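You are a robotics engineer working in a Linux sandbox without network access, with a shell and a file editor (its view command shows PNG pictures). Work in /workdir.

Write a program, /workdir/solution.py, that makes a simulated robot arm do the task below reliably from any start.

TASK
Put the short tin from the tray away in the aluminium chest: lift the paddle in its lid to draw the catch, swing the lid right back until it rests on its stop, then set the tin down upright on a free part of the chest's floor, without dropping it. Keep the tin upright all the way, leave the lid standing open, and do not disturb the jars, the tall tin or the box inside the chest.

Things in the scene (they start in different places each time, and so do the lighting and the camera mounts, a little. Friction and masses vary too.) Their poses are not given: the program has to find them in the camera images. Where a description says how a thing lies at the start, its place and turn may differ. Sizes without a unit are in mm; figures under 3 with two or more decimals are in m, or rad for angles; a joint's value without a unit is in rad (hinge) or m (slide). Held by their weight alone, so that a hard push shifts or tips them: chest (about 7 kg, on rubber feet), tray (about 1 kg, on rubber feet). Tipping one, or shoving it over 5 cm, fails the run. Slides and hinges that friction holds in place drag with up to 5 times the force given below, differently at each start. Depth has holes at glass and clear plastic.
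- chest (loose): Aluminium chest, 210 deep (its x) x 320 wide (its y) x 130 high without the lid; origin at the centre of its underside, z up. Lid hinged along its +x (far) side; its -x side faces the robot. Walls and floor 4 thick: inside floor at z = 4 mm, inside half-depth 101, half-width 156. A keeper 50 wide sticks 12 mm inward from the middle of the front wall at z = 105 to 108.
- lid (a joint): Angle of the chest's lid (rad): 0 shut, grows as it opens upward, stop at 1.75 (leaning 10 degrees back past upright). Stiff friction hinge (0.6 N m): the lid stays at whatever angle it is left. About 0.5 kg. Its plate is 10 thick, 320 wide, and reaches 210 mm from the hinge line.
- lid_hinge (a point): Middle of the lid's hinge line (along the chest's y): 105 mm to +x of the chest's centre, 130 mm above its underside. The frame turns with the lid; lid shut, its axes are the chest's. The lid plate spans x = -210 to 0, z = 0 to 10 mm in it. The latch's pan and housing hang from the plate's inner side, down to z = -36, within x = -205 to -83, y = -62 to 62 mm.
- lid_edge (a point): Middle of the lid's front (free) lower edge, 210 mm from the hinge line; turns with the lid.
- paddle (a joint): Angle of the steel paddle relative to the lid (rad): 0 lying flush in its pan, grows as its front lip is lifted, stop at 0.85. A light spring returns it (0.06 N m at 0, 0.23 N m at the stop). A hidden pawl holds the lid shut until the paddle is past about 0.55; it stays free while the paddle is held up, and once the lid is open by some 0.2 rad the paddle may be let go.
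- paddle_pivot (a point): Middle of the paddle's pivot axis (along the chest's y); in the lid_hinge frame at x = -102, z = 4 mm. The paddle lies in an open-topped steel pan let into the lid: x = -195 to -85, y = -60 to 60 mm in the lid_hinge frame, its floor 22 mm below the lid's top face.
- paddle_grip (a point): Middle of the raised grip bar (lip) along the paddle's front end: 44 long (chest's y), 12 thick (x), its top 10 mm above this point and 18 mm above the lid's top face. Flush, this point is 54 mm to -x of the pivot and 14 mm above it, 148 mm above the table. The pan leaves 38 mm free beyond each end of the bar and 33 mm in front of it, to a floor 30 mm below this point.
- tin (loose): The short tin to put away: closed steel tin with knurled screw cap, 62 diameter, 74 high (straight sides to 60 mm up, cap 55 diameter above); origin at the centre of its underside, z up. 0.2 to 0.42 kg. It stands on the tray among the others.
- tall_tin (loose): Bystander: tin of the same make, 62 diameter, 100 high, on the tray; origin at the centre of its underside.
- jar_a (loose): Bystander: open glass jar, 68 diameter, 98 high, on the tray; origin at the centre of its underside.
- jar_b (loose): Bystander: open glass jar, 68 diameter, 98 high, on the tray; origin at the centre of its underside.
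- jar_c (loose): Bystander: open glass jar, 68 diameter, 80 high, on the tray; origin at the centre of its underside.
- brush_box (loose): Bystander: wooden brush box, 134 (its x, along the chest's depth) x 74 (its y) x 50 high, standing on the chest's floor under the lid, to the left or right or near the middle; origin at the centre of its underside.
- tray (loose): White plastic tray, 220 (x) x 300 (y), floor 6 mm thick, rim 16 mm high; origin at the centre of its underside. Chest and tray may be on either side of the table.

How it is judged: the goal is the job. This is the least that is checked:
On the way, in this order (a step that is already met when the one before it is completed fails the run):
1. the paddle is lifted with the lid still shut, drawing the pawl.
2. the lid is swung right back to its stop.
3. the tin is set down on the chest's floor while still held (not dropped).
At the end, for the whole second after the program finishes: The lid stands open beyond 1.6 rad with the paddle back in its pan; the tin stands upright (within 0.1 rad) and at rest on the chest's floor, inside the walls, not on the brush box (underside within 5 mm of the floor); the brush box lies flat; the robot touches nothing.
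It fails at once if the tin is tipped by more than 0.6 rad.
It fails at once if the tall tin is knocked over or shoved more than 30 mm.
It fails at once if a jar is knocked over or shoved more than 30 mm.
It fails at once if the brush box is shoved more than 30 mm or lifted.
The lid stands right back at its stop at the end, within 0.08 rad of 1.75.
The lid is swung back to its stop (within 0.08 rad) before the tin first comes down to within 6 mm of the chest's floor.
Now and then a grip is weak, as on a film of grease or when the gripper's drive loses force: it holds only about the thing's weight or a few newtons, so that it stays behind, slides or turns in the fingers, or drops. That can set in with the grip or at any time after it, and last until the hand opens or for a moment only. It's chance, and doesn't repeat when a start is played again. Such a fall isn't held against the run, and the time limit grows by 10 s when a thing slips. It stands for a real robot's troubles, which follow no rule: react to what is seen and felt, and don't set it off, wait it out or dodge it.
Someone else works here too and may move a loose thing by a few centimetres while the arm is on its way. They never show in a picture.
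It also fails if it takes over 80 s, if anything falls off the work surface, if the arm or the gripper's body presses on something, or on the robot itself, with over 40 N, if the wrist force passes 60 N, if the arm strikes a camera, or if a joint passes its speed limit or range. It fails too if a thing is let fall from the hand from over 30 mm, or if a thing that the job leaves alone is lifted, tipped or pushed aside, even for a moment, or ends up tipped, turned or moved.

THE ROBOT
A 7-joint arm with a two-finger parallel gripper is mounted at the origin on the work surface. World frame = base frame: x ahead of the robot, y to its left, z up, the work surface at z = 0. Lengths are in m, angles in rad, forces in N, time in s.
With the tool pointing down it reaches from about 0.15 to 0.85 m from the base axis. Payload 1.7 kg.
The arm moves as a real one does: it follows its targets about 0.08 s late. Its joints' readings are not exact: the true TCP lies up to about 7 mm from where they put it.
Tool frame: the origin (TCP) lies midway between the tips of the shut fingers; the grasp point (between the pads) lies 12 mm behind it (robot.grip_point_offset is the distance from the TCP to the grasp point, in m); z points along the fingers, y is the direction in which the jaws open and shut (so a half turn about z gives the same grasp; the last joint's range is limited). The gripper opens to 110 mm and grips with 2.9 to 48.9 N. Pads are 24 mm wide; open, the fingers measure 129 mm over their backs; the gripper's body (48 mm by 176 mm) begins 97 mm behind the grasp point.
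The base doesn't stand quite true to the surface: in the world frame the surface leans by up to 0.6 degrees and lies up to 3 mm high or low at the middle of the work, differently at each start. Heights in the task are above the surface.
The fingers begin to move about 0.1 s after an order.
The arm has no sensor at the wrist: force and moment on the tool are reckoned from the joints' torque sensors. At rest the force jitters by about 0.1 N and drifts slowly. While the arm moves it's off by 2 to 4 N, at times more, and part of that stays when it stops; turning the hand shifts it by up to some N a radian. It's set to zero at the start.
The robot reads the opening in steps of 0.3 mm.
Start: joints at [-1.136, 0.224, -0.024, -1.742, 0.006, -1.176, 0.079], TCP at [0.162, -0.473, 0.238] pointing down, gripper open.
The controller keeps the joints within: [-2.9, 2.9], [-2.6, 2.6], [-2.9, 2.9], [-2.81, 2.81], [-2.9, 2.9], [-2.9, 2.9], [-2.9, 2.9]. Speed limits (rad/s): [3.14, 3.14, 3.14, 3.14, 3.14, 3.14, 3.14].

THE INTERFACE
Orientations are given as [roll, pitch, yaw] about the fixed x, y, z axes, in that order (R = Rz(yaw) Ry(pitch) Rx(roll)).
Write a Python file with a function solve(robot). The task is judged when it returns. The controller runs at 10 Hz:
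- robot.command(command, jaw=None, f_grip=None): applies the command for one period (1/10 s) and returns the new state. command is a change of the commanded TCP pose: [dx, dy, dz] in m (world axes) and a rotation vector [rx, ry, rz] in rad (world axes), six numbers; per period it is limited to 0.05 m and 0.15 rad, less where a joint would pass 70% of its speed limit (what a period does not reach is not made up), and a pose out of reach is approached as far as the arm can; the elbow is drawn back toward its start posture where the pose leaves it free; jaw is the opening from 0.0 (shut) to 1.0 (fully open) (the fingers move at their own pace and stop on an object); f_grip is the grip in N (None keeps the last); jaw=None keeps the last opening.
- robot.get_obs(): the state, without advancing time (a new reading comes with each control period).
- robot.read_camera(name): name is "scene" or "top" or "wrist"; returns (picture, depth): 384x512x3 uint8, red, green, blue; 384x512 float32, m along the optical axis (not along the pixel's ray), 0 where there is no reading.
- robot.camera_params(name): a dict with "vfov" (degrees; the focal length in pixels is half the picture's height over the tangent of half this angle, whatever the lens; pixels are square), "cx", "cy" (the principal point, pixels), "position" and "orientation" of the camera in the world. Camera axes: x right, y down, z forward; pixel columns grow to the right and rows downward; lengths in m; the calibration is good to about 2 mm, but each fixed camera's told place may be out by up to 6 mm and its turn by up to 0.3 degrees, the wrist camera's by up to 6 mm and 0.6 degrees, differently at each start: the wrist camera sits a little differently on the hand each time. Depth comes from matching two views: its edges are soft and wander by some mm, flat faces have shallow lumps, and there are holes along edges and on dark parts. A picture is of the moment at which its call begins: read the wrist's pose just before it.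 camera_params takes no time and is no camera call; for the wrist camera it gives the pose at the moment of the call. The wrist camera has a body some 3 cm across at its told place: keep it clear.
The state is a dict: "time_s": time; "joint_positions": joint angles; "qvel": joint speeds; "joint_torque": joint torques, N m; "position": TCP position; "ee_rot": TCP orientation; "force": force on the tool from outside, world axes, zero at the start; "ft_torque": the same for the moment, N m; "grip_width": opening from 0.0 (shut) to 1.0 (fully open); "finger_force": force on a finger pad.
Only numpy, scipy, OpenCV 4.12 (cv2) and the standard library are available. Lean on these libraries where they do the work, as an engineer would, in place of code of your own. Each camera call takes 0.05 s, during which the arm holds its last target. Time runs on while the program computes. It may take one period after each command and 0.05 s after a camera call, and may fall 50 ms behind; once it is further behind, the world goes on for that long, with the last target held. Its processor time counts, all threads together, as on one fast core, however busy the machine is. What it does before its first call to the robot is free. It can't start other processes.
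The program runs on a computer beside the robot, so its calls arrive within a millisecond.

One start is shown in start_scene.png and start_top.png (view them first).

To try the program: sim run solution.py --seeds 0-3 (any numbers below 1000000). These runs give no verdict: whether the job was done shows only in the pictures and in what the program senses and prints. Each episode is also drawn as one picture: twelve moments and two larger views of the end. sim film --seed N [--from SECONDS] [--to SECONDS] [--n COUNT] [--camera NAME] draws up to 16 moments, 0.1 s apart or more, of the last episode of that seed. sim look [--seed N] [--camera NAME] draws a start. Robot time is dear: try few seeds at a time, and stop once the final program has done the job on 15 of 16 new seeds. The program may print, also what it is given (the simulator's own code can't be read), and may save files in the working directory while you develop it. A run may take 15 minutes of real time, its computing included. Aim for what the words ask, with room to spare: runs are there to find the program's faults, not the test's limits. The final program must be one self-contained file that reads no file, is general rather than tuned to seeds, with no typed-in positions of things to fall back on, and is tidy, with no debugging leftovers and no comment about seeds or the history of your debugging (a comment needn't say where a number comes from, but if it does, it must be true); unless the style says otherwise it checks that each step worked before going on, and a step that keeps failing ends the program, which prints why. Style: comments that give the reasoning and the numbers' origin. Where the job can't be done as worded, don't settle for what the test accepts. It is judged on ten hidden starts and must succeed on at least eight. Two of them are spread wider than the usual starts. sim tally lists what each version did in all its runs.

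View /workdir/start_scene.png

View /workdir/start_top.png

```bash
cd /workdir; ls -la; sim --help; sim run --help; nproc; python3 -V
```

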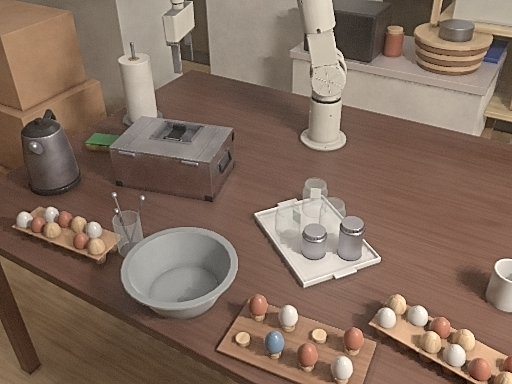

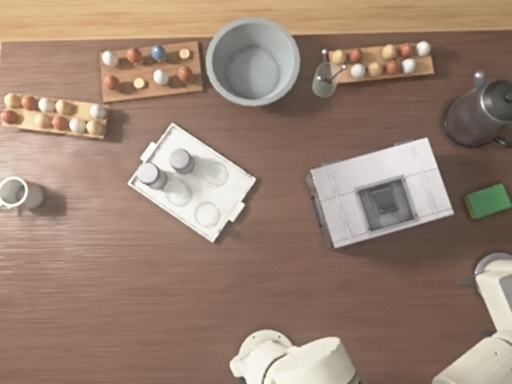

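```text
total 560
drwxr-xr-x  3 agent agent   4096 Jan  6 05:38 .
drwxr-xr-x 23 root  root    4096 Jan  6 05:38 ..
drwxr-xr-x  2 agent agent   4096 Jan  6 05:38 pics
-rw-r--r--  1 agent agent 307759 Jan  1  1970 start_scene.png
-rw-r--r--  1 agent agent 248910 Jan  1  1970 start_top.png
usage: sim [-h] {run,look,film,tally} ...

positional arguments:
  {run,look,film,tally}

options:
  -h, --help            show this help message and exit
usage: sim run [-h] [--seeds SEEDS] [--film] program

positional arguments:
  program

options:
  -h, --help     show this help message and exit
  --seeds SEEDS
  --film
4
Python 3.13.15
```

```bash
cd /workdir; mkdir -p d; cat > grab.py <<'E'
import numpy as np, pickle, time, os
def solve(robot):
    o=robot.get_obs(); D={'obs':o}
    for c in ('scene','top','wrist'):
        p=robot.camera_params(c); D[c]=(p,)+tuple(robot.read_camera(c)); print(c,p)
    print(o, robot.grip_point_offset, [a for a in dir(robot) if a[0]!='_'])
    pickle.dump(D,open('d/s_%d.pkl'%int(abs(D['top'][0]['position'][0])*1e7),'wb'))
E
sim run grab.py --seeds 0-7; ls -lt d pics; sim look --help; sim film --help
```

```text
seed 0: ran (1.45 s)
  peaks (forces smoothed over 0.04 s; joint_speed as a share of its limit): {'wrist_N': 0.01, 'joint_speed': 0.0}
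  printed:
    scene {'vfov': 40.65907488747757, 'cx': 252.25641656070422, 'cy': 181.71235567643959, 'position': array([1.46778787, 0.63800915, 0.93017796]), 'orientation': array([-2.18169226, -0.01311943,  2.12639904])}
    top {'vfov': 47.65300241666077, 'cx': 259.6707949554999, 'cy': 182.7217241558377, 'position': array([0.29734206, 0.00582629, 1.24013437]), 'orientation': array([-2.98311516,  0.00372627, -1.57810979])}
    wrist {'vfov': 58.81079127400489, 'cx': 254.23109333183754, 'cy': 188.02096105191964, 'position': array([ 0.20614948, -0.53301904,  0.41761224]), 'orientation': array([ 2.89843468e+00,  4.41837058e-04, -2.81257282e+00])}
    {'time_s': 0.0, 'joint_positions': array([-1.13630096,  0.22360814, -0.02384657, -1.74298167,  0.00580529,
           -1.17576902,  0.07920649]), 'qvel': array([-0.00073539, -0.00045258, -0.00024115,  0.00036606,  0.00045335,
           -0.00013475,  0.00023307]), 'joint_torque': array([-6.44549599e-02, -2.09775909e+01, -7.51383343e-01,  1.03989170e+01,
           -4.70785504e-01,  9.28521789e-03,  8.10051716e-03]), 'position': array([ 0.16183076, -0.47275078,  0.23823122]), 'ee_rot': array([-3.14157901e+00,  7.02146171e-04, -1.24099835e+00]), 'force': array([0., 0., 0.]), 'ft_torque': array([-0.00244904, -0.00158413, -0.00368374]), 'finger_force': 0.0, 'grip_width': 1.0010875475802068} 0.0115 ['IKError', 'camera_params', 'command', 'get_obs', 'grip_point_offset', 'read_camera']
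seed 1: ran (1.45 s)
  peaks (forces smoothed over 0.04 s; joint_speed as a share of its limit): {'wrist_N': 0.02, 'joint_speed': 0.0}
  printed:
    scene {'vfov': 40.65907488747757, 'cx': 252.25641656070422, 'cy': 181.71235567643959, 'position': array([1.47771105, 0.62224577, 0.87707572]), 'orientation': array([-2.16034775, -0.01117599,  2.10468031])}
    top {'vfov': 47.65300241666077, 'cx': 259.6707949554999, 'cy': 182.7217241558377, 'position': array([0.29005317, 0.02399188, 1.25995701]), 'orientation': array([-2.98254051,  0.00337067, -1.59074382])}
    wrist {'vfov': 58.81079127400489, 'cx': 254.23109333183754, 'cy': 188.02096105191964, 'position': array([ 0.2061354 , -0.53302352,  0.41760732]), 'orientation': array([ 2.89843661e+00,  4.35896857e-04, -2.81258608e+00])}
    {'time_s': 0.0, 'joint_positions': array([-1.13630535,  0.22361138, -0.02385928, -1.74298483,  0.00580211,
           -1.17575816,  0.07919843]), 'qvel': array([-0.00042066, -0.00023159,  0.00087828,  0.00091376,  0.00047235,
           -0.00013385,  0.0006851 ]), 'joint_torque': array([ 1.28867430e-01, -2.10322575e+01, -6.40398951e-01,  1.03943474e+01,
           -4.44778868e-01,  6.44409763e-03,  7.96304051e-03]), 'position': array([ 0.16182232, -0.47275494,  0.23822884]), 'ee_rot': array([-3.14158448e+00,  6.97159933e-04, -1.24100587e+00]), 'force': array([0., 0., 0.]), 'ft_torque': array([ 0.00363515, -0.00831707,  0.00246069]), 'finger_force': 0.0, 'grip_width': 1.0010875475802068} 0.0115 ['IKError', 'camera_params', 'command', 'get_obs', 'grip_point_offset', 'read_camera']
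seed 2: ran (1.45 s)
  peaks (forces smoothed over 0.04 s; joint_speed as a share of its limit): {'wrist_N': 0.02, 'joint_speed': 0.0}
  printed:
    scene {'vfov': 40.65907488747757, 'cx': 252.25641656070422, 'cy': 181.71235567643959, 'position': array([1.48532322, 0.64300101, 0.91552448]), 'orientation': array([-2.17596327,  0.0149576 ,  2.12069406])}
    top {'vfov': 47.65300241666077, 'cx': 259.6707949554999, 'cy': 182.7217241558377, 'position': array([0.28882856, 0.03149099, 1.26305184]), 'orientation': array([-2.97731905, -0.02040917, -1.55639403])}
    wrist {'vfov': 58.81079127400489, 'cx': 254.23109333183754, 'cy': 188.02096105191964, 'position': array([ 0.20614629, -0.53303006,  0.41759787]), 'orientation': array([ 2.89843304e+00,  4.42552425e-04, -2.81256982e+00])}
    {'time_s': 0.0, 'joint_positions': array([-1.13628921,  0.22361215, -0.02384822, -1.74298224,  0.00580252,
           -1.17575651,  0.07920112]), 'qvel': array([ 4.97120949e-04, -6.62887983e-05,  3.72531189e-04, -4.02779337e-04,
            4.05404074e-04, -5.96023784e-05,  2.21289469e-05]), 'joint_torque': array([-1.07630216e-01, -2.09639450e+01, -7.85104143e-01,  1.04017027e+01,
           -4.72575291e-01,  9.68398484e-03, -1.41090255e-03]), 'position': array([ 0.16183625, -0.47275285,  0.23822916]), 'ee_rot': array([-3.14158140e+00,  6.93980858e-04, -1.24098177e+00]), 'force': array([0., 0., 0.]), 'ft_torque': array([ 0.0009155 ,  0.00477623, -0.00260131]), 'finger_force': 0.0, 'grip_width': 1.0010875475802068} 0.0115 ['IKError', 'camera_params', 'command', 'get_obs', 'grip_point_offset', 'read_camera']
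seed 3: ran (1.45 s)
  peaks (forces smoothed over 0.04 s; joint_speed as a share of its limit): {'wrist_N': 0.02, 'joint_speed': 0.0}
  printed:
    scene {'vfov': 40.65907488747757, 'cx': 252.25641656070422, 'cy': 181.71235567643959, 'position': array([1.47706413, 0.63125719, 0.92072822]), 'orientation': array([-2.18383927,  0.00972216,  2.1198911 ])}
    top {'vfov': 47.65300241666077, 'cx': 259.6707949554999, 'cy': 182.7217241558377, 'position': array([0.2915481 , 0.01982369, 1.26070799]), 'orientation': array([-2.99902622,  0.00975169, -1.54747888])}
    wrist {'vfov': 58.81079127400489, 'cx': 254.23109333183754, 'cy': 188.02096105191964, 'position': array([ 0.20615507, -0.53302037,  0.41760996]), 'orientation': array([ 2.89843921e+00,  4.45101845e-04, -2.81256091e+00])}
    {'time_s': 0.0, 'joint_positions': array([-1.13628985,  0.22361088, -0.02384702, -1.74298038,  0.00581359,
           -1.1757578 ,  0.07920241]), 'qvel': array([ 3.73523684e-05,  3.17105485e-04, -2.48582113e-04, -2.35747924e-04,
           -2.55482162e-04, -4.78445026e-04, -1.08916145e-04]), 'joint_torque': array([-1.81038226e-01, -2.11714841e+01, -8.69225295e-01,  1.03488075e+01,
           -4.81502114e-01,  7.09217102e-04,  9.80414889e-03]), 'position': array([ 0.16183974, -0.47275181,  0.23823004]), 'ee_rot': array([-3.14157077e+00,  6.92991519e-04, -1.24098679e+00]), 'force': array([0., 0., 0.]), 'ft_torque': array([-0.00241935, -0.00336334, -0.00514313]), 'finger_force': 0.0, 'grip_width': 1.0010875475802068} 0.0115 ['IKError', 'camera_params', 'command', 'get_obs', 'grip_point_offset', 'read_camera']
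seed 4: ran (1.45 s)
  peaks (forces smoothed over 0.04 s; joint_speed as a share of its limit): {'wrist_N': 0.01, 'joint_speed': 0.0}
  printed:
    scene {'vfov': 40.65907488747757, 'cx': 252.25641656070422, 'cy': 181.71235567643959, 'position': array([1.48906888, 0.66058088, 0.90680462]), 'orientation': array([-2.15179675,  0.00528996,  2.1080313 ])}
    top {'vfov': 47.65300241666077, 'cx': 259.6707949554999, 'cy': 182.7217241558377, 'position': array([0.28810764, 0.0124292 , 1.26603865]), 'orientation': array([-2.97816711,  0.01201899, -1.55901184])}
    wrist {'vfov': 58.81079127400489, 'cx': 254.23109333183754, 'cy': 188.02096105191964, 'position': array([ 0.20618051, -0.53311948,  0.41722663]), 'orientation': array([ 2.89777448e+00,  3.65977275e-04, -2.81258314e+00])}
    {'time_s': 0.0, 'joint_positions': array([-1.13630323,  0.22427265, -0.02385593, -1.74297745,  0.00580258,
           -1.1757593 ,  0.0791935 ]), 'qvel': array([-1.19222701e-04, -3.09138755e-04,  1.36684639e-05, -6.34791031e-05,
            3.24112344e-04,  5.33138376e-04,  2.55416579e-04]), 'joint_torque': array([ 1.06118040e-01, -1.84711652e+01, -6.80078159e-01,  1.03683242e+01,
           -4.56690938e-01,  9.87051263e-03, -3.52996662e-03]), 'position': array([ 0.16182176, -0.47274716,  0.23790301]), 'ee_rot': array([ 3.14153341e+00,  1.34870145e-03, -1.24099577e+00]), 'force': array([0., 0., 0.]), 'ft_torque': array([ 0.00955294, -0.00686132,  0.01025876]), 'finger_force': 0.0, 'grip_width': 1.0010875475802068} 0.0115 ['IKError', 'camera_params', 'command', 'get_obs', 'grip_point_offset', 'read_camera']
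seed 5: ran (1.45 s)
  peaks (forces smoothed over 0.04 s; joint_speed as a share of its limit): {'wrist_N': 0.01, 'joint_speed': 0.0}
  printed:
    scene {'vfov': 40.65907488747757, 'cx': 252.25641656070422, 'cy': 181.71235567643959, 'position': array([1.47412301, 0.6231344 , 0.91425279]), 'orientation': array([-2.17278599, -0.02667547,  2.14230618])}
    top {'vfov': 47.65300241666077, 'cx': 259.6707949554999, 'cy': 182.7217241558377, 'position': array([0.28980611, 0.0244103 , 1.24885337]), 'orientation': array([-2.9873046 , -0.00815776, -1.58688097])}
    wrist {'vfov': 58.81079127400489, 'cx': 254.23109333183754, 'cy': 188.02096105191964, 'position': array([ 0.20619424, -0.53312676,  0.41722471]), 'orientation': array([ 2.89777459e+00,  3.72472345e-04, -2.81257167e+00])}
    {'time_s': 0.0, 'joint_positions': array([-1.13629366,  0.22426139, -0.02385151, -1.74298936,  0.00580854,
           -1.17576832,  0.07919179]), 'qvel': array([-0.00032422, -0.00048954,  0.00013899, -0.00018833,  0.00035735,
           -0.00047293, -0.00048325]), 'joint_torque': array([-9.03662030e-02, -1.82690484e+01, -7.58066336e-01,  1.03997551e+01,
           -4.76736020e-01,  1.06954627e-02,  1.17046885e-02]), 'position': array([ 0.16182663, -0.47273648,  0.23790359]), 'ee_rot': array([ 3.14153937e+00,  1.35889929e-03, -1.24098254e+00]), 'force': array([0., 0., 0.]), 'ft_torque': array([-0.00080733,  0.00216097,  0.00346406]), 'finger_force': 0.0, 'grip_width': 1.0010875475802068} 0.0115 ['IKError', 'camera_params', 'command', 'get_obs', 'grip_point_offset', 'read_camera']
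seed 6: ran (1.45 s)
  peaks (forces smoothed over 0.04 s; joint_speed as a share of its limit): {'wrist_N': 0.02, 'joint_speed': 0.0}
  printed:
    scene {'vfov': 40.65907488747757, 'cx': 252.25641656070422, 'cy': 181.71235567643959, 'position': array([1.47580995, 0.63578635, 0.91310768]), 'orientation': array([-2.1731753 , -0.00655216,  2.11651351])}
    top {'vfov': 47.65300241666077, 'cx': 259.6707949554999, 'cy': 182.7217241558377, 'position': array([0.32567831, 0.00696572, 1.25546442]), 'orientation': array([-3.00621222e+00, -1.44683940e-03, -1.55812888e+00])}
    wrist {'vfov': 58.81079127400489, 'cx': 254.23109333183754, 'cy': 188.02096105191964, 'position': array([ 0.2061381 , -0.53302209,  0.417608  ]), 'orientation': array([ 2.89843501e+00,  4.36289256e-04, -2.81258282e+00])}
    {'time_s': 0.0, 'joint_positions': array([-1.13630798,  0.22360692, -0.02385771, -1.74298387,  0.00579609,
           -1.17575594,  0.07919922]), 'qvel': array([-1.29476676e-05, -3.91251743e-04, -2.85701602e-05, -3.46615121e-04,
           -5.27748623e-05,  2.31612025e-04,  4.97107781e-04]), 'joint_torque': array([ 9.55159415e-02, -2.09856130e+01, -6.62125493e-01,  1.03960688e+01,
           -4.63314791e-01,  1.13488935e-02,  1.82653342e-03]), 'position': array([ 0.16182074, -0.4727572 ,  0.23823163]), 'ee_rot': array([-3.14158895e+00,  6.89150068e-04, -1.24100544e+00]), 'force': array([0., 0., 0.]), 'ft_torque': array([0.00420275, 0.00152943, 0.00194927]), 'finger_force': 0.0, 'grip_width': 1.0010875475802068} 0.0115 ['IKError', 'camera_params', 'command', 'get_obs', 'grip_point_offset', 'read_camera']
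seed 7: ran (1.45 s)
  peaks (forces smoothed over 0.04 s; joint_speed as a share of its limit): {'wrist_N': 0.03, 'joint_speed': 0.0}
  printed:
    scene {'vfov': 40.65907488747757, 'cx': 252.25641656070422, 'cy': 181.71235567643959, 'position': array([1.45769413, 0.61876017, 0.89611233]), 'orientation': array([-2.1703662 ,  0.01618037,  2.11210245])}
    top {'vfov': 47.65300241666077, 'cx': 259.6707949554999, 'cy': 182.7217241558377, 'position': array([0.2705959 , 0.00378209, 1.24295935]), 'orientation': array([-2.96498282,  0.01999759, -1.54116884])}
    wrist {'vfov': 58.81079127400489, 'cx': 254.23109333183754, 'cy': 188.02096105191964, 'position': array([ 0.20618632, -0.53311234,  0.4172253 ]), 'orientation': array([ 2.89777370e+00,  3.74028197e-04, -2.81256558e+00])}
    {'time_s': 0.0, 'joint_positions': array([-1.13629544,  0.2242684 , -0.02384915, -1.74299011,  0.00580895,
           -1.17576586,  0.07919907]), 'qvel': array([-3.09829920e-05,  1.08380868e-04,  5.88164339e-04, -4.30026492e-04,
            3.28177640e-04,  5.45587266e-04, -3.78106071e-04]), 'joint_torque': array([-1.48506111e-01, -1.83381056e+01, -8.29531881e-01,  1.04061920e+01,
           -4.82798424e-01, -1.77102399e-03,  8.77820770e-03]), 'position': array([ 0.16182718, -0.47273678,  0.23789973]), 'ee_rot': array([ 3.14153966e+00,  1.36425018e-03, -1.24098945e+00]), 'force': array([0., 0., 0.]), 'ft_torque': array([-0.00513019,  0.00343561,  0.00930729]), 'finger_force': 0.0, 'grip_width': 1.0010875475802068} 0.0115 ['IKError', 'camera_params', 'command', 'get_obs', 'grip_point_offset', 'read_camera']
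8 run
d:
total 32288
-rw-r--r-- 1 agent agent 4130377 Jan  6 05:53 s_3256783.pkl
-rw-r--r-- 1 agent agent 4130377 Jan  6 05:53 s_2881076.pkl
-rw-r--r-- 1 agent agent 4130377 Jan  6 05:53 s_2705958.pkl
-rw-r--r-- 1 agent agent 4130377 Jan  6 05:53 s_2898061.pkl
-rw-r--r-- 1 agent agent 4130377 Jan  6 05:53 s_2973420.pkl
-rw-r--r-- 1 agent agent 4130377 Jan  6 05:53 s_2900531.pkl
-rw-r--r-- 1 agent agent 4130377 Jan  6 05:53 s_2915481.pkl
-rw-r--r-- 1 agent agent 4130377 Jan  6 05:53 s_2888285.pkl

pics:
total 0
usage: sim look [-h] [--seed SEED] [--camera CAMERA]

options:
  -h, --help       show this help message and exit
  --seed SEED
  --camera CAMERA
usage: sim film [-h] [--seed SEED] [--from START] [--to STOP] [--n N]
                [--camera CAMERA]

options:
  -h, --help       show this help message and exit
  --seed SEED
  --from START
  --to STOP
  --n N
  --camera CAMERA
```

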